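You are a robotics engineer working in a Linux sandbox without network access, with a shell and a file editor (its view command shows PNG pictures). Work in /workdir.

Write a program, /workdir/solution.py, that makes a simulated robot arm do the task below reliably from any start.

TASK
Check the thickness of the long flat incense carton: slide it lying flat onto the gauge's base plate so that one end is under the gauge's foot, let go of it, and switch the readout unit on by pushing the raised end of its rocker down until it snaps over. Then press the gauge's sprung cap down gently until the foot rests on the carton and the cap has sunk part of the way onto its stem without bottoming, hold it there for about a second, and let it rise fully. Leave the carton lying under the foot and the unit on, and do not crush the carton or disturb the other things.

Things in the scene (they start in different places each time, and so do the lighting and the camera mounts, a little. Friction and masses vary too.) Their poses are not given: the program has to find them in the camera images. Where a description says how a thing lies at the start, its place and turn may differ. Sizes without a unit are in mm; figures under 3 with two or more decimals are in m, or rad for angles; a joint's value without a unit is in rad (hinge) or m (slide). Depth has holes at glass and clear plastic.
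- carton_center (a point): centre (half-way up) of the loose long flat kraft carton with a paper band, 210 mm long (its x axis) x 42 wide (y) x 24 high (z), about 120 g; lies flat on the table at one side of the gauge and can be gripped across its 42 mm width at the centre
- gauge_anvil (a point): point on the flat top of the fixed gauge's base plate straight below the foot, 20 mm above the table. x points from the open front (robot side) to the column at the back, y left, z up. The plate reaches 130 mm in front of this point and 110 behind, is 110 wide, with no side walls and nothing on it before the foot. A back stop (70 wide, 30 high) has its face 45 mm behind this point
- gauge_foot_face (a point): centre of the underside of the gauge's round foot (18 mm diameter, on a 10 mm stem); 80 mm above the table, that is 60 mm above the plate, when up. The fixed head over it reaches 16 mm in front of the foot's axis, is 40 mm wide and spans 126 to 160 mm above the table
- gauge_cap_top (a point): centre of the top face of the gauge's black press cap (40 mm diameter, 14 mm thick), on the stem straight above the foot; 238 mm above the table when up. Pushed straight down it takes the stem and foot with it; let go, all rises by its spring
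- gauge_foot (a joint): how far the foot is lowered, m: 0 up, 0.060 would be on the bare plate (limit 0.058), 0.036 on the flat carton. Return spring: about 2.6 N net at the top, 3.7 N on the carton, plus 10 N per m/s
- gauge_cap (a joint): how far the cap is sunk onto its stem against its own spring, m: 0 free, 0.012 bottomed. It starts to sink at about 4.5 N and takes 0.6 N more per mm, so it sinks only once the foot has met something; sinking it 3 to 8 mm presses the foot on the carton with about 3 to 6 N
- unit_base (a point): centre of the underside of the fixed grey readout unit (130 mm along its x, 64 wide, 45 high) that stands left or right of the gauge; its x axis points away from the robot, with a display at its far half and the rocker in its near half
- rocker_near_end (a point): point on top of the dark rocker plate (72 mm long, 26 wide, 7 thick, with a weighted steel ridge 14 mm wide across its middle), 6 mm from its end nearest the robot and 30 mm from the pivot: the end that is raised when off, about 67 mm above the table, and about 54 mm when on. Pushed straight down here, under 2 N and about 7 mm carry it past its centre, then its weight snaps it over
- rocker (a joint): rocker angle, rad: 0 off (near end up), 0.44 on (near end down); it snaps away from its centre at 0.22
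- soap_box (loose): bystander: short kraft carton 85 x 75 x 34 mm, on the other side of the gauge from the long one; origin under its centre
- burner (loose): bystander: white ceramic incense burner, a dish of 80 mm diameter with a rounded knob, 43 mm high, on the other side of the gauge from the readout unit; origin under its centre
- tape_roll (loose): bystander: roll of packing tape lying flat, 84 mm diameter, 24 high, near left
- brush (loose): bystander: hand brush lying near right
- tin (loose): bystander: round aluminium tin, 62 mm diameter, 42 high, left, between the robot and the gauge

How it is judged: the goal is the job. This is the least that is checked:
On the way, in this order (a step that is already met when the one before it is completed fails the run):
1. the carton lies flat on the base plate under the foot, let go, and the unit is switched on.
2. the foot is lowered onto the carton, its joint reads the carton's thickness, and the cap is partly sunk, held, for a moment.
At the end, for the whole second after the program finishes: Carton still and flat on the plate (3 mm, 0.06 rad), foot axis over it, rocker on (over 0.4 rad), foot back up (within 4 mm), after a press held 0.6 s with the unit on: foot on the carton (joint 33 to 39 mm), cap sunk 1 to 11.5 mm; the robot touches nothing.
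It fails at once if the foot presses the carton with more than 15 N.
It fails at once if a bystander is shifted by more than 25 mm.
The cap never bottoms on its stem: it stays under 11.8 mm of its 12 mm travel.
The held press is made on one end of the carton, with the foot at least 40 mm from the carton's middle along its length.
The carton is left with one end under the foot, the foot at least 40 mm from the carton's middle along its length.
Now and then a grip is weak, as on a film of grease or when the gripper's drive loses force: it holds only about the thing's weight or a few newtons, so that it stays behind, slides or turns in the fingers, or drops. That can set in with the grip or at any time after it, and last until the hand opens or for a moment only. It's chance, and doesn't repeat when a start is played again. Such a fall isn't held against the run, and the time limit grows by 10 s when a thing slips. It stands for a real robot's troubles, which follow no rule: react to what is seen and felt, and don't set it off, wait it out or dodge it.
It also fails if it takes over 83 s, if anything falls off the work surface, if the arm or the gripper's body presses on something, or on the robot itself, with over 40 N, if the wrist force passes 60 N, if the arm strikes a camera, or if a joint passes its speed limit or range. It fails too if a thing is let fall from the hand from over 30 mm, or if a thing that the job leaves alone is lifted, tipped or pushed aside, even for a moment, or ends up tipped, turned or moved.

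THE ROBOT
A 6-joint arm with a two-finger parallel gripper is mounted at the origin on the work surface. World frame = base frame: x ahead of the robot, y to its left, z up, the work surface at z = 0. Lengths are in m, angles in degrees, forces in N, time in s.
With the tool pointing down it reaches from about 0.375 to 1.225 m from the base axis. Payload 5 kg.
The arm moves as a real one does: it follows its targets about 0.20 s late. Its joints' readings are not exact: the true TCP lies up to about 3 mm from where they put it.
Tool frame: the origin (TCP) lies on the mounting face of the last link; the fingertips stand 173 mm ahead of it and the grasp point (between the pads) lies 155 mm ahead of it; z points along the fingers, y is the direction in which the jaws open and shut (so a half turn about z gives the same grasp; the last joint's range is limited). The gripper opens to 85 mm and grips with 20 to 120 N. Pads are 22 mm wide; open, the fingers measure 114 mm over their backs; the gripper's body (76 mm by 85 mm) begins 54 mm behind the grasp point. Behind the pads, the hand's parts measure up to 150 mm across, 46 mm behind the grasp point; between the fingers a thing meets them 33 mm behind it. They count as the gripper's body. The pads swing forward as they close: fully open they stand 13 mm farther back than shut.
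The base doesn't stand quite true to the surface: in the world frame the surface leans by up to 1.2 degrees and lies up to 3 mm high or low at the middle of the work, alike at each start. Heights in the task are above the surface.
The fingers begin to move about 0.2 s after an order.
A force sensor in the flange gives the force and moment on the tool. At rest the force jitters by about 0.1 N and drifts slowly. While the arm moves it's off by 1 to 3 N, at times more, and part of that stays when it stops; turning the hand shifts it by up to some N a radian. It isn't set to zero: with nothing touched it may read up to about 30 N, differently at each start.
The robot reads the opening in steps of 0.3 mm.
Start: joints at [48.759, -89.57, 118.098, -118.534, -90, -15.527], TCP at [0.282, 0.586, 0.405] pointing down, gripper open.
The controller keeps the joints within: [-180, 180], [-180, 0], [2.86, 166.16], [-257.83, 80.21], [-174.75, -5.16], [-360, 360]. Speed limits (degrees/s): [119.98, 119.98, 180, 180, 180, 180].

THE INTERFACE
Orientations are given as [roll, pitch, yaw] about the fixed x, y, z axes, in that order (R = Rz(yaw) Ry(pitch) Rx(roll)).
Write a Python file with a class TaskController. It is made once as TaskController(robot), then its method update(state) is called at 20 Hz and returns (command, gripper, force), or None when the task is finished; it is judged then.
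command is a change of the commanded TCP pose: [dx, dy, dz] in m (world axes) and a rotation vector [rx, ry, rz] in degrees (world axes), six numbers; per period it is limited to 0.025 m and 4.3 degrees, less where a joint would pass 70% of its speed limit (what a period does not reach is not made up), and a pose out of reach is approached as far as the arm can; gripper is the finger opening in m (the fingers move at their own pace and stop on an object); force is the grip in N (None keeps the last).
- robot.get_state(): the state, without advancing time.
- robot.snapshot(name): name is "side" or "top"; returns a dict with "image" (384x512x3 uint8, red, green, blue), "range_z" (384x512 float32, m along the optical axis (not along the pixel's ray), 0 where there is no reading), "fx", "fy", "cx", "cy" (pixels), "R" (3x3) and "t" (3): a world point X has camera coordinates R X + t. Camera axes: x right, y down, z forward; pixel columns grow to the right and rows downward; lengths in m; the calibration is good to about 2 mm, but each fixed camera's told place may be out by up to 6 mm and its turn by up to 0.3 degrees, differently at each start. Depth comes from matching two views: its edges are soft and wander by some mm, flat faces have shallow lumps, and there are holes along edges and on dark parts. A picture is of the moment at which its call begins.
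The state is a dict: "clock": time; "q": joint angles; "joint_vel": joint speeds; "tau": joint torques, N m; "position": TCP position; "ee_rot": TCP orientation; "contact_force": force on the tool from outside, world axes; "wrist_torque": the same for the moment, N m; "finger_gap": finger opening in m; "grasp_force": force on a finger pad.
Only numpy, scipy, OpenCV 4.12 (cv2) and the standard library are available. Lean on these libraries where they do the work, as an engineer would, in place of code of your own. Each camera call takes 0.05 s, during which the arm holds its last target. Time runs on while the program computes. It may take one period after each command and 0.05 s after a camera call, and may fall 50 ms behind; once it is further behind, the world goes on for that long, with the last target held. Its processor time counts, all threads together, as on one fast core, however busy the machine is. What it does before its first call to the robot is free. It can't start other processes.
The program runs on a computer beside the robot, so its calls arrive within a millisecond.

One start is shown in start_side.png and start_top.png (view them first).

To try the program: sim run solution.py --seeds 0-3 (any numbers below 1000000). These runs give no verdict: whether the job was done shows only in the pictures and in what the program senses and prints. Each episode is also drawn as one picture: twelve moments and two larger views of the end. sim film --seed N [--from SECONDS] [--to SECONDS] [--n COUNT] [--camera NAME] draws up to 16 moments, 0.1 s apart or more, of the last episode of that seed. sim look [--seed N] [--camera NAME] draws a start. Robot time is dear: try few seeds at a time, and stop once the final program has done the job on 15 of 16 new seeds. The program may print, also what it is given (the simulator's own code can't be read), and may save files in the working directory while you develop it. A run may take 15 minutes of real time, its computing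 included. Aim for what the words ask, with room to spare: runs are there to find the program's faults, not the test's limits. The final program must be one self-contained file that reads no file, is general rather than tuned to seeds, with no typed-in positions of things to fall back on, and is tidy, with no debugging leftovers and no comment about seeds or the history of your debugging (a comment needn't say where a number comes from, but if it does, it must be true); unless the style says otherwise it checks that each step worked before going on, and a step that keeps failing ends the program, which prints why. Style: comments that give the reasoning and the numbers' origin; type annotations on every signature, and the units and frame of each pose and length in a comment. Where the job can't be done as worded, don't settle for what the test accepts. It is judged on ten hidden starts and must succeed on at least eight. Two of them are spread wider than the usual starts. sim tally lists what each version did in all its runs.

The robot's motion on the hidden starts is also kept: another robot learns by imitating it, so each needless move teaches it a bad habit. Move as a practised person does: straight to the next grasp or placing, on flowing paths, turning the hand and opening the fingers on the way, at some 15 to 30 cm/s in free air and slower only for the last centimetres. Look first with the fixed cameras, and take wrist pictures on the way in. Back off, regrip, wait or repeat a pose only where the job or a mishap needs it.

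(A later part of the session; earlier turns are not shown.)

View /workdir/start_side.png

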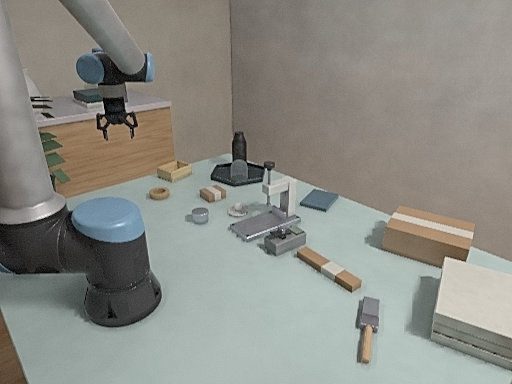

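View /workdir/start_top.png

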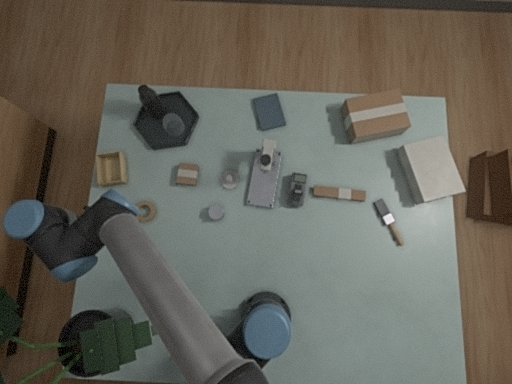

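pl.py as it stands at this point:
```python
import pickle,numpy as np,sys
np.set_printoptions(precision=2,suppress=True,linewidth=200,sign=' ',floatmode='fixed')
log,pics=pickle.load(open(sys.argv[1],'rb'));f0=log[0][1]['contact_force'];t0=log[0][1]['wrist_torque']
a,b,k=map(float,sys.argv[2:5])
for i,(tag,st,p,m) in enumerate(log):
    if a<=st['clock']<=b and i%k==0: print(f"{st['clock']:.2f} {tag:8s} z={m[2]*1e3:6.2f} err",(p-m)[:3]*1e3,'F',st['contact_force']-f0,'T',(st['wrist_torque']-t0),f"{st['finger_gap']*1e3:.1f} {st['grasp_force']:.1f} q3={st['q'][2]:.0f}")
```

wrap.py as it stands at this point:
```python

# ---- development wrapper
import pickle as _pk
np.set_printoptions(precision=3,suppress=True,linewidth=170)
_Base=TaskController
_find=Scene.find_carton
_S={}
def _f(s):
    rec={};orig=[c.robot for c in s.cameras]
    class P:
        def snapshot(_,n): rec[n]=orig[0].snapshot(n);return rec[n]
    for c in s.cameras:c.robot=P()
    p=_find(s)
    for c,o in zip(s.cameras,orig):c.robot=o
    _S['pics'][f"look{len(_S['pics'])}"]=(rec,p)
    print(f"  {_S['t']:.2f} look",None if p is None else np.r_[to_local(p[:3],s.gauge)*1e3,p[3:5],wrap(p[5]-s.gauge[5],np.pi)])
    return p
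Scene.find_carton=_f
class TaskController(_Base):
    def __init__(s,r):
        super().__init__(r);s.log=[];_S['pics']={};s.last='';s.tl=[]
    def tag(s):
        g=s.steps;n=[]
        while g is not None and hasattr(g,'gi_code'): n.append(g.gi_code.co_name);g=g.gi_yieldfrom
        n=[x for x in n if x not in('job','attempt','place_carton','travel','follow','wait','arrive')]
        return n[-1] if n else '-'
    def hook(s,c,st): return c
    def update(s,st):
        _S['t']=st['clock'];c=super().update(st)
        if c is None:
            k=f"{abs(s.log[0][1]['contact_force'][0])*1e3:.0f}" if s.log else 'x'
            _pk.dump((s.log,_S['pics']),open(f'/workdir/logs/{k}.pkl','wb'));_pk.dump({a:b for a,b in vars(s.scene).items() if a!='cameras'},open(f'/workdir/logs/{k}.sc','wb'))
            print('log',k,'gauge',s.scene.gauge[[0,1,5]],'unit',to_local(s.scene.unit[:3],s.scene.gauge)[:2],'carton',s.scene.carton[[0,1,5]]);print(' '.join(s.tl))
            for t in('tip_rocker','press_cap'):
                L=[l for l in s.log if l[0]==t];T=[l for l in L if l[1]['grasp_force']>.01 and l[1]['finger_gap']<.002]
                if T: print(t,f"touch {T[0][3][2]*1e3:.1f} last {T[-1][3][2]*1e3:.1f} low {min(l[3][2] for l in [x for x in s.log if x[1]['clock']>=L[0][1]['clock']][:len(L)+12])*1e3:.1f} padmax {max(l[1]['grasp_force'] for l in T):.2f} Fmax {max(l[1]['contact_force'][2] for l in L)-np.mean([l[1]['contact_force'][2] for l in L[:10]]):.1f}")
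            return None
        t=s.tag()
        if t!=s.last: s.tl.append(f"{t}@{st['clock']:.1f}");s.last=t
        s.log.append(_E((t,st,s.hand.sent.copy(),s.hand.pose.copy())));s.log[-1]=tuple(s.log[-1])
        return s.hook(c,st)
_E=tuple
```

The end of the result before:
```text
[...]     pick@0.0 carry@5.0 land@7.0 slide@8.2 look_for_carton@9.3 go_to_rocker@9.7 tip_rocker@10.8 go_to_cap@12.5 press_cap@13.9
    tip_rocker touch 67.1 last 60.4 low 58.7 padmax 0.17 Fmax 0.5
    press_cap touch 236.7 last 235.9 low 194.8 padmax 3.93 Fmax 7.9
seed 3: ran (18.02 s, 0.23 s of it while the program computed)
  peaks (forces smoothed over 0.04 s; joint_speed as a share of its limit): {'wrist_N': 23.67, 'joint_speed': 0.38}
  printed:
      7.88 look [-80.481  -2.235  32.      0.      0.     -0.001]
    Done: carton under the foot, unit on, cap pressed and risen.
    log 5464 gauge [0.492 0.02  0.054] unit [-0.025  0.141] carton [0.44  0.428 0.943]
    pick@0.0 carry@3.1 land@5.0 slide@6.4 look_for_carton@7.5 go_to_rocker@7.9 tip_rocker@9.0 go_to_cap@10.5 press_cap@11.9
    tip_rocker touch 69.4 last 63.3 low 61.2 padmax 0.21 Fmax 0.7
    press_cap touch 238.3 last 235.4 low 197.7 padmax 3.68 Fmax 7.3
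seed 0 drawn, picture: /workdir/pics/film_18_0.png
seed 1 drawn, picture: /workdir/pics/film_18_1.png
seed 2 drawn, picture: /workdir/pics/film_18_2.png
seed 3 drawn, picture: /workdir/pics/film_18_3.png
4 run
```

```bash
cd /workdir; python3 pl.py logs/1626.pkl 2.9 9.4 1; sim film --seed 1 --from 3.3 --to 9.3 --n 16
```

```text
2.90 pick     z= 11.98 err [ 0.10  0.02 -5.98] F [ 0.03  1.00 -0.08] T [ 0.01 -0.02  0.01] 70.1 0.0 q3=129
2.95 pick     z=  9.97 err [ 0.12  0.02 -3.97] F [-0.25  0.61  0.06] T [ 0.02 -0.01  0.02] 70.1 0.0 q3=130
3.00 pick     z=  8.48 err [ 0.08  0.06 -2.48] F [-0.17  0.55  0.13] T [ 0.01 -0.03  0.01] 70.1 0.0 q3=130
3.05 pick     z=  7.52 err [ 0.06  0.04 -1.52] F [ 0.72  0.53  0.14] T [ 0.00 -0.00  0.00] 70.1 0.0 q3=130
3.10 pick     z=  6.87 err [ 0.09  0.00 -0.87] F [ 0.22  0.97  0.49] T [ 0.02 -0.03  0.02] 70.1 0.0 q3=130
3.15 pick     z=  6.51 err [ 0.02  0.06 -0.51] F [ 0.84  1.09  0.43] T [ 0.01 -0.04 -0.00] 64.4 0.0 q3=130
3.20 pick     z=  6.26 err [ 0.06  0.03 -0.26] F [ 0.92  1.14  0.30] T [ 0.01 -0.04  0.02] 57.0 0.0 q3=130
3.25 pick     z=  6.18 err [ 0.00  0.03 -0.18] F [ 1.04  1.12  0.20] T [ 0.01 -0.03  0.01] 49.5 0.0 q3=130
3.30 pick     z=  6.13 err [-0.05  0.03 -0.13] F [ 1.72 -0.88  2.57] T [-0.18 -0.20  0.01] 41.8 1.3 q3=130
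3.35 carry    z=  6.20 err [-0.14 -0.01  0.09] F [-1.32 -0.28  5.94] T [-0.28  0.44  0.01] 41.5 20.6 q3=130
3.40 carry    z=  6.23 err [-0.15  0.01  1.35] F [-1.52  0.28  6.75] T [-0.22  0.54  0.00] 41.5 20.6 q3=130
3.45 carry    z=  6.21 err [-0.13  0.03  4.37] F [-0.85  0.84  4.68] T [-0.14  0.30  0.04] 41.5 20.5 q3=130
3.50 carry    z=  6.30 err [-0.31 -0.34  9.14] F [ 0.74  1.32 -1.03] T [ 0.03 -0.10 -0.01] 41.5 20.5 q3=130
3.55 carry    z=  6.74 err [-1.24 -1.81 14.79] F [ 1.00  1.55 -1.64] T [ 0.04 -0.05  0.00] 41.5 20.5 q3=130
3.60 carry    z=  8.07 err [-3.69 -5.45 19.74] F [ 1.02  1.05 -2.68] T [ 0.02 -0.05  0.01] 41.5 20.3 q3=130
3.65 carry    z= 10.54 err [ -7.84 -11.49  22.84] F [ 0.78  1.15 -3.09] T [ 0.06 -0.07  0.01] 41.5 20.0 q3=130
3.70 carry    z= 14.28 err [-13.35 -19.37  23.79] F [ 0.93  1.15 -3.30] T [ 0.10 -0.08  0.02] 41.5 19.5 q3=130
3.75 carry    z= 18.98 err [-19.15 -27.69  23.29] F [ 2.89  2.30 -2.17] T [ 0.16 -0.12  0.02] 41.5 18.8 q3=130
3.80 carry    z= 24.08 err [-24.08 -34.98  22.27] F [ 2.34  2.22 -1.55] T [ 0.20 -0.16  0.02] 41.5 18.0 q3=130
3.85 carry    z= 29.32 err [-27.97 -40.54  21.16] F [ 2.11  2.60 -1.95] T [ 0.22 -0.17 -0.01] 41.5 17.1 q3=130
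3.90 carry    z= 34.25 err [-30.42 -44.33  20.45] F [-0.03  1.93 -1.61] T [ 0.17 -0.14  0.01] 41.5 16.2 q3=131
3.95 carry    z= 38.88 err [-31.80 -46.79  20.13] F [-1.18  0.83 -3.97] T [ 0.12 -0.08  0.00] 41.5 15.1 q3=132
4.00 carry    z= 43.30 err [-32.40 -48.27  20.10] F [ 0.02  1.52 -2.75] T [ 0.00 -0.05 -0.01] 41.1 21.4 q3=133
4.05 carry    z= 47.67 err [-32.59 -49.21  20.13] F [ 0.39  1.85 -1.01] T [ 0.01 -0.01 -0.02] 41.1 21.3 q3=134
4.10 carry    z= 52.00 err [-32.45 -49.88  20.13] F [-0.74  0.66 -1.82] T [ 0.00  0.02 -0.03] 41.1 21.3 q3=135
4.15 carry    z= 56.40 err [-32.27 -50.42  19.88] F [ 0.16 -0.28 -0.69] T [-0.03  0.02 -0.02] 41.1 21.3 q3=135
4.20 carry    z= 60.77 err [-31.91 -51.00  19.49] F [-1.00 -0.76 -1.38] T [-0.03  0.03 -0.01] 41.1 21.3 q3=136
4.25 carry    z= 65.11 err [-31.50 -51.49  19.00] F [-0.97 -1.42 -1.94] T [-0.01  0.06 -0.01] 41.1 21.3 q3=137
4.30 carry    z= 69.45 err [-30.96 -52.05  18.45] F [ 0.24 -0.01 -1.63] T [-0.03  0.03 -0.03] 41.1 21.3 q3=138
4.35 carry    z= 73.65 err [-30.36 -52.61  17.94] F [-0.53 -0.49 -0.49] T [-0.01  0.04 -0.04] 41.1 21.3 q3=139
4.40 carry    z= 77.68 err [-29.64 -53.14  17.33] F [-1.74  0.20  0.54] T [-0.01  0.06 -0.03] 41.1 21.3 q3=140
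4.45 carry    z= 81.64 err [-28.89 -53.81  16.29] F [-2.18 -0.63 -0.45] T [-0.02  0.06 -0.06] 41.1 21.3 q3=141
4.50 carry    z= 85.54 err [-28.05 -54.57  14.61] F [-1.76  0.37  0.03] T [ 0.00  0.06 -0.04] 41.1 21.3 q3=141
4.55 carry    z= 89.20 err [-27.13 -55.42  12.40] F [-0.06 -0.01  0.08] T [ 0.03  0.05 -0.04] 41.1 21.3 q3=142
4.60 carry    z= 92.57 err [-26.06 -56.32   9.81] F [-1.11 -1.19  0.23] T [ 0.02  0.05 -0.04] 41.1 21.3 q3=143
4.65 carry    z= 95.56 err [-24.80 -57.23   7.09] F [-1.20 -1.69 -0.58] T [ 0.04  0.08 -0.03] 41.1 21.3 q3=143
4.70 carry    z= 97.95 err [-23.36 -58.04   4.43] F [-1.85 -2.11 -2.25] T [ 0.04  0.10 -0.03] 41.1 21.3 q3=144
4.75 carry    z= 99.78 err [-21.64 -58.67   1.53] F [-2.38 -0.30  0.08] T [ 0.04  0.10 -0.06] 41.1 21.3 q3=145
4.80 carry    z=100.95 err [ 0.00  0.00  0.37] F [-8.13 16.18  0.25] T [ 4.97  1.58  0.99] 41.1 31.8 q3=145
4.85 carry    z=101.13 err [  5.13  11.74   1.44] F [-17.36   5.87   3.33] T [ 2.74  4.16  1.18] 41.1 64.8 q3=146
4.90 carry    z=100.82 err [  9.07  20.98   3.89] F [-17.40  25.22   0.75] T [ 9.06  3.83  2.86] 41.1 88.5 q3=147
4.95 carry    z=100.28 err [ 10.94  23.72   6.93] F [-30.83  12.68   5.81] T [ 5.11  7.79  2.36] 41.1 83.2 q3=147
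5.00 carry    z=100.39 err [ 11.34  24.00   8.95] F [-25.37  11.98   4.19] T [ 4.56  6.29  1.98] 41.1 78.4 q3=147
5.05 carry    z=101.39 err [ 11.02  23.51   9.20] F [-21.34  12.57   2.81] T [ 4.48  5.15  1.77] 41.1 76.0 q3=147
5.10 carry    z=102.96 err [ 10.53  22.99   8.00] F [-16.49  13.86   0.93] T [ 4.65  3.97  1.64] 41.1 74.5 q3=147
5.15 carry    z=104.84 err [ 10.06  22.63   6.12] F [-11.60  14.80  -0.21] T [ 5.07  2.62  1.55] 41.1 73.5 q3=146
5.20 carry    z=106.64 err [  9.61  22.35   4.31] F [-9.58 15.64 -1.58] T [ 5.25  2.00  1.49] 41.1 73.0 q3=146
5.25 carry    z=107.95 err [  9.41  22.21   3.01] F [-9.88 15.30 -2.35] T [ 5.06  2.07  1.44] 41.1 72.5 q3=146
5.30 carry    z=108.78 err [  9.34  22.17   2.18] F [-9.13 14.65 -2.13] T [ 5.06  1.88  1.41] 41.1 72.1 q3=146
5.35 carry    z=109.33 err [  9.27  22.08   1.92] F [-8.77 14.64 -2.51] T [ 5.07  1.78  1.38] 41.1 71.9 q3=146
5.40 carry    z=109.64 err [  9.27  22.05   2.93] F [-8.53 14.58 -2.43] T [ 5.05  1.72  1.38] 41.1 71.8 q3=146
5.45 carry    z=109.82 err [  9.35  22.07   5.81] F [-10.22  13.42  -1.84] T [ 4.73  2.16  1.37] 41.1 71.7 q3=146
5.50 carry    z=110.10 err [  9.18  21.63  10.20] F [-8.92 13.60 -2.58] T [ 4.80  1.82  1.33] 41.1 71.4 q3=146
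5.55 carry    z=110.74 err [  8.47  19.78  14.44] F [-8.29 13.23 -2.97] T [ 4.62  1.74  1.28] 41.1 70.9 q3=146
5.60 carry    z=112.15 err [  6.96  15.44  16.24] F [-8.83 12.97 -3.97] T [ 4.31  1.65  1.18] 41.1 69.9 q3=146
5.65 carry    z=114.58 err [  4.43   8.32  14.11] F [-8.25 11.80 -4.56] T [ 4.07  1.73  1.13] 41.1 69.3 q3=146
5.70 carry    z=117.84 err [ 1.26 -0.85  8.26] F [-9.03 12.94 -3.72] T [ 4.53  1.89  1.26] 41.1 70.4 q3=146
5.75 carry    z=121.04 err [ -1.72 -10.53   0.63] F [-9.38 18.88 -2.69] T [ 5.98  2.29  1.65] 41.1 74.7 q3=145
5.80 carry    z=123.87 err [-0.00  0.00  0.37] F [-2.52  0.30 -0.47] T [ 0.17 -0.11 -0.06] 41.1 57.1 q3=145
5.85 carry    z=125.07 err [ 1.51  6.40  0.41] F [-3.40  0.37 -0.17] T [ 0.19 -0.04 -0.05] 41.1 57.7 q3=146
5.90 carry    z=124.62 err [  3.78  13.05   3.00] F [-5.12 -1.93 -1.71] T [-0.29  0.12 -0.04] 41.1 57.9 q3=146
5.95 carry    z=124.33 err [  5.61  17.31   5.80] F [-5.34 -1.48 -2.25] T [-0.19  0.13 -0.05] 41.1 58.0 q3=146
6.00 carry    z=124.60 err [  6.79  19.73   7.65] F [-5.53 -2.18 -1.34] T [-0.09  0.12 -0.04] 41.1 58.1 q3=146
6.05 carry    z=125.59 err [  7.46  21.11   7.91] F [-3.69 -1.40 -1.31] T [-0.05  0.08 -0.06] 41.1 58.1 q3=146
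6.10 carry    z=127.05 err [  7.83  21.92   6.82] F [-4.21 -0.56 -1.56] T [-0.02  0.10 -0.06] 41.1 58.1 q3=146
6.15 carry    z=128.78 err [  8.03  22.40   5.09] F [-4.23 -0.59 -1.71] T [-0.02  0.08 -0.06] 41.1 58.0 q3=146
6.20 carry    z=130.43 err [  8.11  22.67   3.44] F [-4.79 -0.28 -1.19] T [-0.00  0.10 -0.05] 41.1 58.0 q3=146
6.25 carry    z=131.68 err [  8.17  22.82   2.19] F [-4.47 -0.28 -0.93] T [ 0.01  0.08 -0.05] 41.1 58.0 q3=146
6.30 carry    z=132.52 err [  8.18  22.92   1.35] F [-4.44 -0.70 -1.83] T [ 0.01  0.09 -0.06] 41.1 58.0 q3=146
6.35 carry    z=133.05 err [  8.20  22.99   1.12] F [-4.82 -0.93 -2.04] T [ 0.01  0.08 -0.05] 41.1 58.0 q3=146
6.40 carry    z=133.32 err [  8.27  23.00   2.17] F [-4.76 -0.67 -1.45] T [ 0.01  0.07 -0.05] 41.1 58.0 q3=146
6.45 carry    z=133.55 err [  8.27  23.03   5.00] F [-4.55 -0.75 -1.83] T [ 0.01  0.09 -0.05] 41.1 58.0 q3=146
6.50 carry    z=133.83 err [  8.17  22.63   9.29] F [-4.32 -0.98 -2.03] T [-0.01  0.09 -0.07] 41.1 58.0 q3=146
6.55 carry    z=134.43 err [  7.72  20.87  13.20] F [-4.11 -0.21 -2.03] T [ 0.03  0.08 -0.04] 41.1 58.0 q3=146
6.60 carry    z=135.81 err [  6.61  16.81  14.19] F [-3.92 -0.52 -2.78] T [ 0.00  0.09 -0.07] 41.1 58.0 q3=146
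6.65 carry    z=138.21 err [  4.78  10.13  10.62] F [-3.91 -0.67 -2.07] T [ 0.07  0.07 -0.03] 41.1 58.0 q3=145
6.70 carry    z=141.30 err [ 2.49  1.69  2.96] F [-5.14 -1.54 -1.11] T [ 0.12  0.06 -0.05] 41.1 58.1 q3=145
6.75 carry    z=144.18 err [ 0.38 -7.01 -6.71] F [-3.45  0.18 -0.63] T [ 0.18  0.05 -0.04] 41.1 58.1 q3=145
6.80 carry    z=145.89 err [ -1.08 -14.42 -16.12] F [-4.02  1.26 -1.61] T [ 0.20  0.03 -0.04] 41.1 58.1 q3=145
6.85 carry    z=145.49 err [ -1.53 -19.77 -23.76] F [-4.04  1.39 -0.70] T [ 0.20  0.04 -0.03] 41.1 58.1 q3=145
6.90 carry    z=142.84 err [ -0.96 -23.15 -29.48] F [-4.04  0.15 -0.82] T [ 0.17  0.06 -0.04] 41.1 58.1 q3=146
6.95 carry    z=138.38 err [  0.31 -24.92 -33.73] F [-6.38  0.56  0.33] T [ 0.14  0.05 -0.06] 41.1 58.1 q3=146
7.00 carry    z=132.45 err [  2.31 -25.53 -36.78] F [-5.02 -0.64 -0.54] T [ 0.08  0.11 -0.06] 41.1 58.1 q3=147
7.05 carry    z=125.62 err [  4.62 -24.90 -38.90] F [-3.72 -0.45 -1.49] T [ 0.05  0.10 -0.06] 41.1 58.1 q3=147
7.10 carry    z=117.99 err [  7.19 -23.12 -39.82] F [-6.05  0.13 -0.12] T [ 0.03  0.13 -0.05] 41.1 58.1 q3=148
7.15 land     z=109.88 err [  9.80 -19.87 -39.49] F [-5.62  1.57 -0.75] T [ 0.03  0.13 -0.06] 41.1 58.1 q3=149
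7.20 land     z=101.47 err [ 12.65 -14.95 -37.88] F [-6.59 -0.43 -1.70] T [-0.01  0.14 -0.07] 41.1 58.0 q3=149
7.25 land     z= 93.02 err [ 15.98  -8.39 -35.34] F [-5.92 -1.40 -1.75] T [-0.02  0.14 -0.06] 41.1 58.0 q3=150
7.30 land     z= 84.80 err [ 19.87  -0.81 -32.36] F [-5.91 -2.75 -2.40] T [-0.07  0.14 -0.08] 41.1 58.0 q3=150
7.35 land     z= 77.14 err [ 23.80   7.01 -29.50] F [-7.26 -2.55 -1.01] T [-0.13  0.14 -0.06] 41.1 58.0 q3=150
7.40 land     z= 70.01 err [ 27.04  13.86 -26.77] F [-6.08 -2.23 -1.49] T [-0.12  0.17 -0.06] 41.1 58.0 q3=150
7.45 land     z= 63.60 err [ 28.50  19.06 -24.28] F [-5.75 -1.32 -0.33] T [-0.13  0.14 -0.04] 41.1 58.0 q3=150
7.50 land     z= 57.77 err [ 27.86  22.29 -21.85] F [-6.09 -1.57  0.30] T [-0.02  0.10 -0.03] 41.1 58.2 q3=150
7.55 land     z= 52.55 err [ 25.52  24.08 -19.40] F [-6.46 -2.12 -0.59] T [ 0.01  0.09 -0.04] 41.1 58.1 q3=150
7.60 land     z= 47.81 err [ 22.23  24.73 -16.73] F [-5.76 -0.87 -0.73] T [ 0.03  0.01 -0.06] 41.1 58.2 q3=150
7.65 land     z= 43.54 err [ 18.79  24.72 -13.90] F [-5.82 -1.98  0.26] T [ 0.05 -0.01 -0.05] 41.1 58.2 q3=150
7.70 land     z= 39.78 err [ 15.78  24.48 -11.02] F [-5.68 -1.38  0.70] T [ 0.12 -0.02 -0.03] 41.1 58.4 q3=150
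7.75 land     z= 36.59 err [13.38 24.11 -8.33] F [-6.04 -2.07  1.92] T [ 0.14  0.01 -0.03] 41.1 58.6 q3=150
7.80 slide    z= 34.08 err [ 0.00  0.00  0.00] F [-9.73 -1.39  9.68] T [ 0.22  0.84  0.04] 41.1 59.9 q3=150
7.85 slide    z= 32.18 err [-1.31 -0.19  1.90] F [-11.20  -0.75  10.66] T [ 0.19  1.19  0.06] 41.1 60.3 q3=150
7.90 slide    z= 31.18 err [-1.36  1.24  2.89] F [-3.77  5.99  7.46] T [ 1.80 -0.60  0.08] 41.1 60.0 q3=150
7.95 slide    z= 31.53 err [ 0.60  6.36  2.55] F [-3.60  1.70  7.13] T [ 0.95 -0.37  0.03] 41.1 59.4 q3=150
8.00 slide    z= 32.22 err [  3.09  11.83   1.86] F [-5.63  1.11  5.92] T [ 0.70 -0.30  0.00] 41.1 59.2 q3=150
8.05 slide    z= 32.84 err [  5.61  16.25   1.24] F [-6.22  1.46  4.21] T [ 0.65 -0.30  0.01] 41.1 59.1 q3=150
8.10 slide    z= 33.23 err [  8.20  19.66   0.85] F [-5.76  0.86  4.83] T [ 0.65 -0.28  0.00] 41.1 59.1 q3=150
8.15 slide    z= 33.42 err [ 10.84  22.37   0.65] F [-5.14  1.02  4.53] T [ 0.69 -0.24  0.05] 41.1 59.2 q3=150
8.20 slide    z= 33.58 err [ 13.22  24.60   0.50] F [-6.21  1.93  4.49] T [ 0.81  0.09  0.08] 41.1 59.7 q3=150
8.25 slide    z= 33.61 err [ 15.24  26.20   0.47] F [-9.07 -0.83  5.13] T [ 0.09  0.65  0.00] 41.1 59.4 q3=150
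8.30 slide    z= 33.68 err [ 16.64  27.42   0.40] F [-8.86 -1.62  5.94] T [-0.11  0.54 -0.04] 41.1 59.0 q3=150
8.35 slide    z= 33.74 err [ 17.51  28.26   0.34] F [-8.94 -2.32  5.51] T [-0.15  0.55 -0.04] 41.1 58.9 q3=150
8.40 slide    z= 33.79 err [ 18.06  28.76   0.29] F [-8.15 -2.20  6.14] T [-0.16  0.55 -0.03] 41.1 58.9 q3=150
8.45 slide    z= 33.78 err [ 18.41  29.04   0.30] F [-8.20 -2.10  5.73] T [-0.18  0.60 -0.06] 41.1 59.0 q3=149
8.50 slide    z= 33.87 err [ 18.57  29.28   0.21] F [-8.57 -2.50  6.94] T [-0.21  0.64 -0.04] 41.1 59.1 q3=149
8.55 slide    z= 33.88 err [ 18.69  29.38   0.20] F [-9.44 -2.17  7.90] T [-0.22  0.73 -0.05] 41.1 59.2 q3=149
8.60 slide    z= 33.93 err [ 18.70  29.51   0.15] F [-10.00  -1.79   8.13] T [-0.26  0.79 -0.04] 41.1 59.3 q3=149
8.65 slide    z= 33.96 err [ 18.72  29.56   0.12] F [-10.26  -2.94   9.54] T [-0.28  0.93 -0.02] 41.1 59.4 q3=149
8.70 slide    z= 33.99 err [ 18.70  29.61   0.09] F [-10.56  -3.41  10.60] T [-0.34  1.07 -0.05] 41.1 59.6 q3=148
8.75 slide    z= 34.04 err [ 18.68  29.67   0.04] F [-10.66  -3.39  12.77] T [-0.40  1.28 -0.03] 41.1 59.9 q3=148
8.80 slide    z= 34.10 err [18.66 29.73 -0.02] F [-11.93  -3.98  14.71] T [-0.46  1.51  0.01] 41.1 60.1 q3=148
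8.85 slide    z= 34.15 err [18.61 29.78 -0.07] F [-12.81  -4.68  17.79] T [-0.53  1.78  0.01] 41.1 60.5 q3=148
8.90 slide    z= 34.23 err [18.53 29.85 -0.16] F [-14.81  -5.27  20.54] T [-0.70  2.20  0.02] 41.1 61.0 q3=147
8.95 look_for_carton z= 34.36 err [ 0.00  0.00  0.00] F [-16.38  -5.39  24.69] T [-0.82  2.67  0.03] 41.1 61.6 q3=147
9.00 look_for_carton z= 34.48 err [-2.59 -1.56 -0.13] F [-17.83  -6.47  30.39] T [-0.99  3.21  0.04] 41.1 62.3 q3=147
9.05 look_for_carton z= 34.63 err [-4.06 -1.48 -0.27] F [-9.47 15.23 29.90] T [ 4.67  1.31  0.31] 41.1 64.3 q3=147
9.10 look_for_carton z= 34.62 err [-3.12  2.20 -0.26] F [-3.88  4.54 17.40] T [ 2.13 -0.75 -0.00] 41.1 60.6 q3=147
9.15 look_for_carton z= 34.60 err [-1.36  6.52 -0.24] F [-3.78  3.48 15.87] T [ 1.69 -0.69 -0.00] 41.1 60.1 q3=147
9.20 look_for_carton z= 34.19 err [ 0.68  9.71  0.16] F [-5.55 -0.65  0.79] T [-0.02  0.12 -0.06] 47.2 0.0 q3=147
9.25 look_for_carton z= 33.94 err [  2.01  11.71   0.41] F [-5.33 -0.25  0.25] T [ 0.01  0.08 -0.06] 54.6 0.0 q3=147
9.30 look_for_carton z= 33.87 err [  2.76  13.00   0.98] F [-5.58  0.27  0.05] T [ 0.06  0.06 -0.04] 61.7 0.0 q3=147
picture: /workdir/pics/part_0_1.png
```

View /workdir/pics/part_0_1.png

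```bash
cd /workdir; python3 pl.py logs/5464.pkl 4.6 8 1 | cut -c1-130
```

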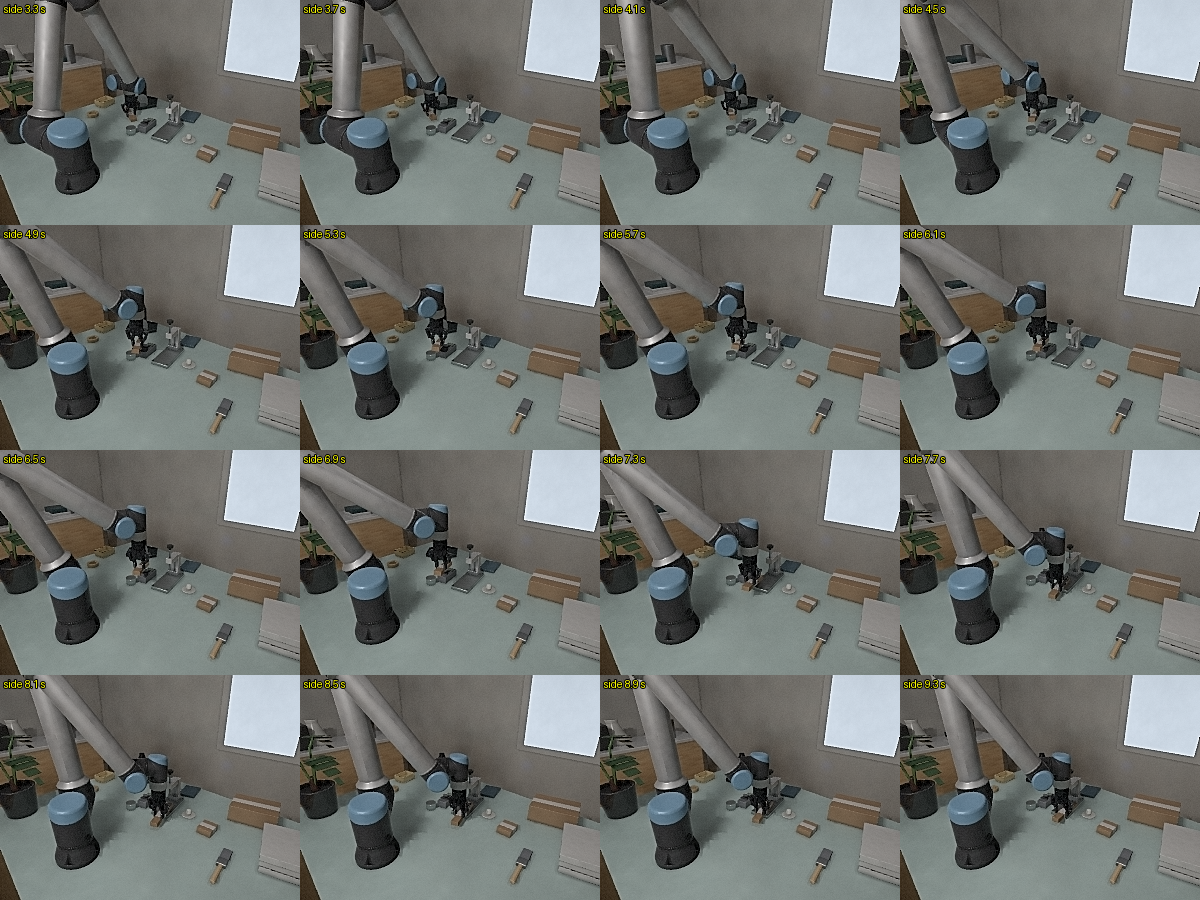

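```text
4.62 carry    z=100.77 err [-11.69 -60.76  -3.53] F [-0.86 -0.42 -0.57] T [ 0.05  0.02 -0.00] 41.5 20.4 q3=150
4.67 carry    z=101.65 err [-10.46 -60.24  -8.83] F [ 0.62 -1.17 -0.82] T [ 0.04  0.02  0.02] 41.5 20.4 q3=150
4.72 carry    z=101.51 err [ -9.12 -59.27 -13.73] F [ 0.71 -0.66 -1.37] T [ 0.03  0.01  0.02] 41.5 20.4 q3=151
4.78 carry    z=100.15 err [ -7.66 -57.50 -17.42] F [-0.26 -1.77 -1.67] T [ 0.02  0.03  0.03] 41.5 20.4 q3=151
4.83 carry    z= 97.70 err [ -6.24 -54.71 -19.64] F [ 0.03 -0.57 -1.61] T [-0.02  0.02  0.03] 41.5 20.4 q3=152
4.88 carry    z= 94.30 err [ -4.82 -51.03 -20.45] F [ 0.73 -0.10 -2.24] T [-0.02  0.03  0.02] 41.5 20.4 q3=153
4.92 carry    z= 90.25 err [ -3.48 -46.91 -20.26] F [ 1.21 -2.05 -3.01] T [-0.07  0.01  0.01] 41.5 20.4 q3=153
4.97 carry    z= 85.85 err [ -2.19 -43.00 -19.57] F [-0.66 -1.70 -1.65] T [-0.06  0.02  0.03] 41.5 20.4 q3=154
5.03 land     z= 81.48 err [ -0.82 -39.53 -18.91] F [ 1.78 -2.50 -2.14] T [-0.05  0.00  0.01] 41.5 20.4 q3=155
5.08 land     z= 77.22 err [  1.17 -36.00 -18.50] F [ 2.27 -3.46 -1.44] T [-0.07  0.01  0.02] 41.5 20.4 q3=155
5.12 land     z= 73.17 err [  4.23 -31.69 -18.43] F [ 1.05 -2.68 -1.68] T [-0.04  0.00  0.01] 41.5 20.4 q3=155
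5.17 land     z= 69.29 err [  8.40 -26.20 -18.67] F [ 0.35 -3.13 -1.91] T [-0.05  0.04  0.02] 41.5 20.4 q3=156
5.22 land     z= 65.43 err [ 13.15 -19.97 -18.98] F [ 0.06 -4.12 -1.37] T [-0.06  0.03  0.03] 41.5 20.4 q3=156
5.28 land     z= 61.51 err [ 17.24 -13.92 -19.07] F [-0.07 -2.59 -1.99] T [-0.11  0.10  0.03] 41.5 20.4 q3=156
5.33 land     z= 57.58 err [ 19.37  -8.88 -18.82] F [ 0.22 -3.46 -1.09] T [-0.11  0.08  0.02] 41.5 20.4 q3=156
5.38 land     z= 53.66 err [ 19.12  -5.22 -18.13] F [ 0.39 -2.91 -1.38] T [-0.11  0.05  0.01] 41.5 20.4 q3=156
5.42 land     z= 49.76 err [ 16.93  -2.83 -16.87] F [ 0.00 -2.25 -0.99] T [-0.08  0.03  0.01] 41.5 20.4 q3=156
5.47 land     z= 45.91 err [ 13.73  -1.43 -15.02] F [ 0.24 -2.11 -2.04] T [-0.06 -0.05  0.01] 41.5 20.4 q3=156
5.53 land     z= 42.25 err [ 10.37  -0.62 -12.73] F [ 0.88 -2.02 -1.98] T [-0.04 -0.08  0.01] 41.5 20.4 q3=156
5.58 land     z= 38.90 err [  7.38  -0.23 -10.21] F [ 1.21 -2.19 -1.28] T [-0.01 -0.10  0.01] 41.5 20.4 q3=156
5.62 land     z= 35.99 err [ 5.01 -0.06 -7.77] F [ 1.07 -2.36 -1.66] T [ 0.01 -0.08  0.04] 41.5 20.4 q3=156
5.67 land     z= 33.54 err [ 3.32 -0.01 -5.64] F [ 1.02 -2.31 -0.96] T [-0.00 -0.07  0.02] 41.5 20.4 q3=156
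5.72 land     z= 31.73 err [ 2.07  0.01 -4.12] F [ 0.76 -2.40 -0.49] T [-0.00 -0.07  0.03] 41.5 20.4 q3=156
5.78 land     z= 30.33 err [ 1.31  0.02 -3.02] F [ 1.27 -2.40 -1.42] T [-0.00 -0.04  0.02] 41.5 20.4 q3=156
5.83 land     z= 29.36 err [ 0.82  0.01 -2.34] F [ 1.06 -1.95 -1.40] T [-0.00 -0.05 -0.00] 41.5 20.4 q3=156
5.88 land     z= 28.65 err [ 0.49  0.01 -1.93] F [ 0.48 -1.71 -1.72] T [ 0.02 -0.03 -0.00] 41.5 20.4 q3=156
5.92 land     z= 28.08 err [ 0.37 -0.03 -1.65] F [-0.09 -1.84 -1.69] T [ 0.01 -0.02  0.02] 41.5 20.4 q3=156
5.97 land     z= 27.66 err [ 0.21 -0.00 -1.53] F [ 0.84 -1.99 -1.58] T [ 0.01 -0.01  0.02] 41.5 20.4 q3=156
6.03 land     z= 27.33 err [ 0.10 -0.00 -1.49] F [ 0.26 -1.99 -1.37] T [ 0.00 -0.00  0.00] 41.5 20.4 q3=156
6.08 land     z= 27.01 err [ 0.08 -0.01 -1.46] F [ 0.49 -2.03 -1.16] T [ 0.01 -0.02  0.01] 41.5 20.4 q3=156
6.12 land     z= 26.67 err [ 0.03  0.02 -1.43] F [ 0.43 -1.82 -1.46] T [ 0.03 -0.03  0.01] 41.5 20.4 q3=156
6.17 land     z= 26.34 err [ 0.04 -0.02 -1.39] F [ 0.45 -1.87 -1.02] T [ 0.01 -0.04  0.04] 41.5 20.4 q3=156
6.22 land     z= 26.06 err [-0.01  0.02 -1.41] F [ 0.14 -1.76 -1.16] T [ 0.01 -0.01  0.01] 41.5 20.4 q3=156
6.28 land     z= 25.74 err [ 0.02  0.02 -1.38] F [ 0.52 -1.92 -1.30] T [ 0.02 -0.01  0.02] 41.5 20.4 q3=156
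6.33 land     z= 25.39 err [ 0.09 -0.04 -1.32] F [ 0.47 -1.73 -0.92] T [ 0.02 -0.02  0.03] 41.5 20.4 q3=156
6.38 land     z= 25.15 err [ 0.01  0.00 -1.37] F [ 0.44 -1.62 -1.43] T [ 0.01 -0.04  0.01] 41.5 20.4 q3=156
6.42 slide    z= 24.90 err [ 0.00  0.00  0.00] F [-3.46 -0.53 11.13] T [ 0.51  1.16  0.03] 41.5 21.7 q3=156
6.47 slide    z= 24.80 err [-0.23  0.17  0.10] F [-7.45  0.56 22.75] T [ 0.90  2.23  0.01] 41.5 22.9 q3=156
6.53 slide    z= 24.77 err [-0.43  0.25  0.13] F [-7.68  1.03 23.56] T [ 0.92  2.32  0.05] 41.5 23.0 q3=156
6.58 slide    z= 24.87 err [-0.37  0.29  0.03] F [-3.02 -0.57 13.03] T [ 0.40  1.03  0.05] 41.5 21.9 q3=156
6.62 slide    z= 24.92 err [ 0.16  0.26 -0.02] F [ 0.50 -2.01  4.75] T [-0.08 -0.00  0.02] 41.5 21.0 q3=156
6.67 slide    z= 24.96 err [ 1.37  0.27 -0.06] F [ 1.21 -2.17  2.25] T [-0.09 -0.23  0.03] 41.5 20.7 q3=156
6.72 slide    z= 24.97 err [ 3.24  0.34 -0.08] F [ 0.91 -2.30  1.83] T [-0.21 -0.10  0.03] 41.5 20.7 q3=156
6.78 slide    z= 24.94 err [ 5.64  0.42 -0.05] F [-1.16 -1.87  3.86] T [-0.06  0.46  0.04] 41.5 20.9 q3=156
6.83 slide    z= 24.93 err [ 8.02  0.54 -0.04] F [-2.09 -1.94  4.10] T [ 0.04  0.60  0.05] 41.5 21.0 q3=156
6.88 slide    z= 24.88 err [ 10.12   0.60   0.02] F [-1.72 -1.94  2.47] T [ 0.03  0.43  0.04] 41.5 20.8 q3=156
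6.92 slide    z= 24.92 err [11.58  0.68 -0.03] F [-1.26 -1.86  1.70] T [ 0.04  0.37  0.03] 41.5 20.7 q3=156
6.97 slide    z= 24.91 err [12.65  0.70 -0.01] F [-0.98 -1.83  0.84] T [ 0.02  0.28  0.01] 41.5 20.6 q3=156
7.03 slide    z= 24.96 err [13.22  0.77 -0.07] F [-0.50 -2.89  0.08] T [ 0.03  0.23  0.03] 41.5 20.6 q3=155
7.08 slide    z= 24.91 err [13.69  0.78 -0.01] F [-0.49 -2.78  0.22] T [ 0.02  0.20  0.03] 41.5 20.5 q3=155
7.12 slide    z= 24.93 err [13.92  0.80 -0.04] F [ 0.07 -2.38 -1.43] T [ 0.01  0.16  0.02] 41.5 20.5 q3=155
7.17 slide    z= 24.97 err [14.00  0.84 -0.08] F [-0.69 -2.44 -0.87] T [ 0.03  0.12  0.03] 41.5 20.5 q3=154
7.22 slide    z= 24.93 err [14.04  0.83 -0.03] F [ 0.74 -1.72 -0.86] T [ 0.02  0.10  0.02] 41.5 20.5 q3=154
7.28 slide    z= 24.90 err [13.62  0.77 -0.01] F [-0.53 -2.14 -0.97] T [ 0.04  0.13  0.01] 41.5 20.5 q3=154
7.33 slide    z= 24.92 err [12.50  0.74 -0.02] F [-0.30 -2.69 -0.80] T [ 0.02  0.11  0.03] 41.5 20.5 q3=154
7.38 slide    z= 24.92 err [10.73  0.65 -0.02] F [-0.56 -2.28 -0.48] T [ 0.02  0.08  0.02] 41.5 20.5 q3=153
7.42 slide    z= 24.95 err [ 8.39  0.52 -0.05] F [-0.16 -1.65 -1.08] T [ 0.02  0.08  0.02] 41.5 20.5 q3=153
7.47 slide    z= 24.93 err [ 6.09  0.40 -0.03] F [ 0.53 -1.94 -1.08] T [ 0.02  0.04  0.03] 41.5 20.5 q3=153
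7.53 look_for_carton z= 24.95 err [ 4.03  0.33 -0.05] F [ 0.77 -2.35 -1.43] T [ 0.03  0.02  0.03] 41.5 20.5 q3=153
7.58 look_for_carton z= 24.91 err [ 2.54  0.22 -0.02] F [ 0.47 -2.38 -0.96] T [ 0.02  0.06  0.02] 41.5 20.5 q3=152
7.62 look_for_carton z= 24.96 err [ 1.55  0.17 -0.06] F [ 0.41 -2.24 -0.84] T [ 0.01  0.11  0.02] 41.5 20.5 q3=152
7.67 look_for_carton z= 24.88 err [ 0.94  0.11  0.02] F [ 0.04 -2.19  0.16] T [ 0.02  0.15  0.00] 41.5 20.5 q3=152
7.72 look_for_carton z= 24.87 err [ 0.58  0.05  0.03] F [-0.27 -2.37  0.30] T [ 0.02  0.20  0.03] 41.5 20.6 q3=152
7.78 look_for_carton z= 24.89 err [ 0.32  0.04  0.01] F [ 0.27 -2.51 -0.64] T [ 0.01 -0.02  0.01] 47.5 0.0 q3=152
7.83 look_for_carton z= 24.92 err [ 0.14  0.08 -0.03] F [ 0.15 -2.10 -0.34] T [ 0.01  0.00  0.00] 54.6 0.0 q3=152
7.88 go_to_rocker z= 24.89 err [ 0.09  0.03  0.31] F [ 0.39 -2.14 -0.27] T [-0.00 -0.01  0.02] 62.0 0.0 q3=152
```

```bash
cd /workdir; cat > lk.py <<'E'
import pickle,numpy as np,cv2,sys
log,pics=pickle.load(open(sys.argv[1],'rb'));rows=[]
for n,(d,p) in list(pics.items())[:8]:
    r=[]
    for c,sl in(('side',np.s_[130:320,150:390]),('top',np.s_[90:280,130:370])):
        im=d[c]['image'][...,::-1].copy();b=cv2.blur(im,(3,3));k=(b[...,2]>1.2*b[...,0]).astype('u1')
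        im=cv2.resize(im[sl],None,fx=2,fy=2,interpolation=cv2.INTER_CUBIC)
        cs,_=cv2.findContours(cv2.resize(k[sl],None,fx=2,fy=2,interpolation=0),cv2.RETR_LIST,1);cv2.drawContours(im,cs,-1,(0,255,0),1)
        cv2.putText(im,n+(' None' if p is None else ''),(5,20),0,.7,(0,255,255),2);r.append(im)
    rows.append(np.hstack(r))
if len(rows)%2: rows.append(rows[0]*0)
cv2.imwrite('a.png',np.vstack([np.hstack(rows[i:i+2]) for i in range(0,len(rows),2)]))
E
python3 lk.py logs/1626.pkl; python3 - <<'E'
import pickle,numpy as np
for k in(6103,459,5464):
    log,_=pickle.load(open(f'/workdir/logs/{k}.pkl','rb'))
    p=[l[1]['grasp_force'] for l in log if l[0] in('carry','land')];print(k,np.round(p[:4],2),min(p[2:]),max(p),[round(l[3][2]*1e3,2) for l in log if l[0]=='slide'][0])
E
```

View /workdir/a.png

```text
6103 [20.02 20.09 19.89 20.41] 19.890020191669464 20.42904406785965 25.75
459 [20.83 20.86 20.66 20.43] 20.43354034423828 20.864563286304474 25.83
5464 [20.8  20.85 20.69 20.37] 20.370512008666992 20.850664973258972 24.9
```

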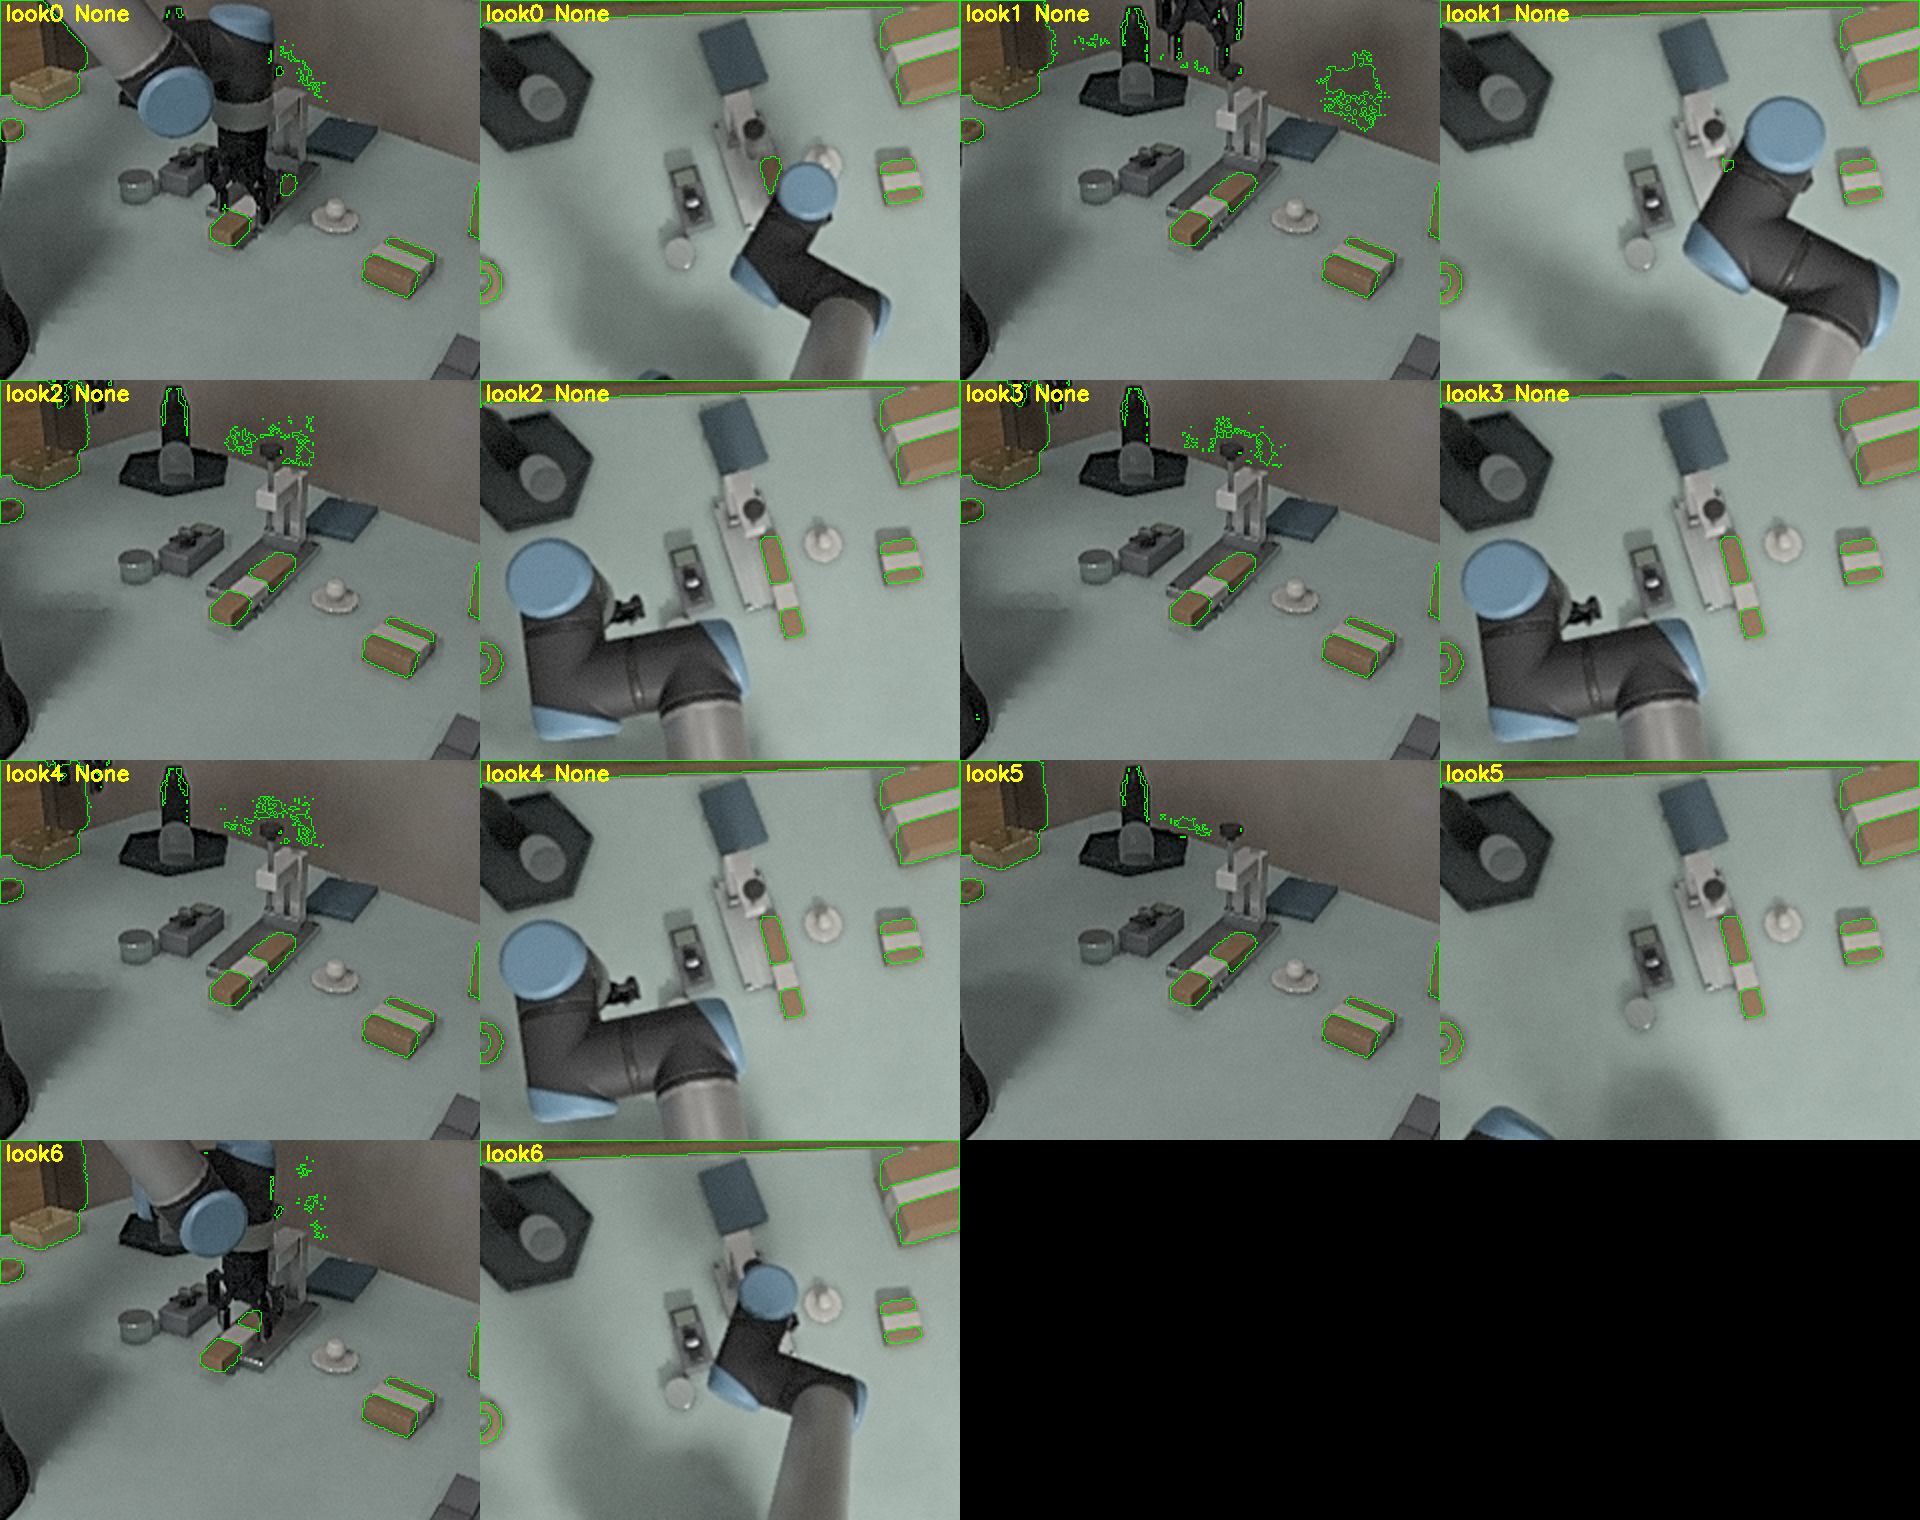

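```bash
cd /workdir; cat > dbg.py <<'E'
import pickle,numpy as np,cv2,solution as S,off
r=off.R(pickle.load(open('data/s04.pkl','rb')));sc=S.Scene(r)
log,pics=pickle.load(open('logs/1626.pkl','rb'));ims=[]
for n,(d,p) in pics.items():
    r.d={c:[d[c]]*3 for c in d};im=np.zeros((300,450,3),'u1')
    for cam,col in zip(sc.cameras,((0,255,0),(0,160,255))):
        P=cam.kraft_points();P=P[np.isinf(sc.other_kraft.query(P,distance_upper_bound=.012)[0])];L=S.to_local(P,sc.gauge);print(n,cam.name,len(P),(np.hypot(L[:,0]+.1,L[:,1])>.16).sum())
        for x,y,z in L:
            cv2.circle(im,(int(350+x*1200),int(80-y*1200)),0,col);cv2.circle(im,(int(350+x*1200),int(280-z*1200)),0,col)
    print(sc.find_carton());ims.append(cv2.copyMakeBorder(im,1,1,1,1,0,value=(99,99,99)))
ims+=[ims[0]*0]*(9-len(ims))
cv2.imwrite('a.png',np.vstack([np.hstack(ims[i:i+3]) for i in(0,3,6)]))
E
python3 dbg.py
```

View /workdir/a.png

```text
look0 top 159 27
look0 side 387 57
None
look1 top 22 17
look1 side 572 42
None
look2 top 419 26
look2 side 580 58
None
look3 top 422 32
look3 side 586 55
None
look4 top 414 19
look4 side 575 48
None
look5 top 421 22
look5 side 578 42
[ 0.5   -0.062  0.032  0.     0.    -2.933]
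look6 top 21 21
look6 side 361 35
[ 0.512 -0.018  0.032  0.     0.    -2.86 ]
```

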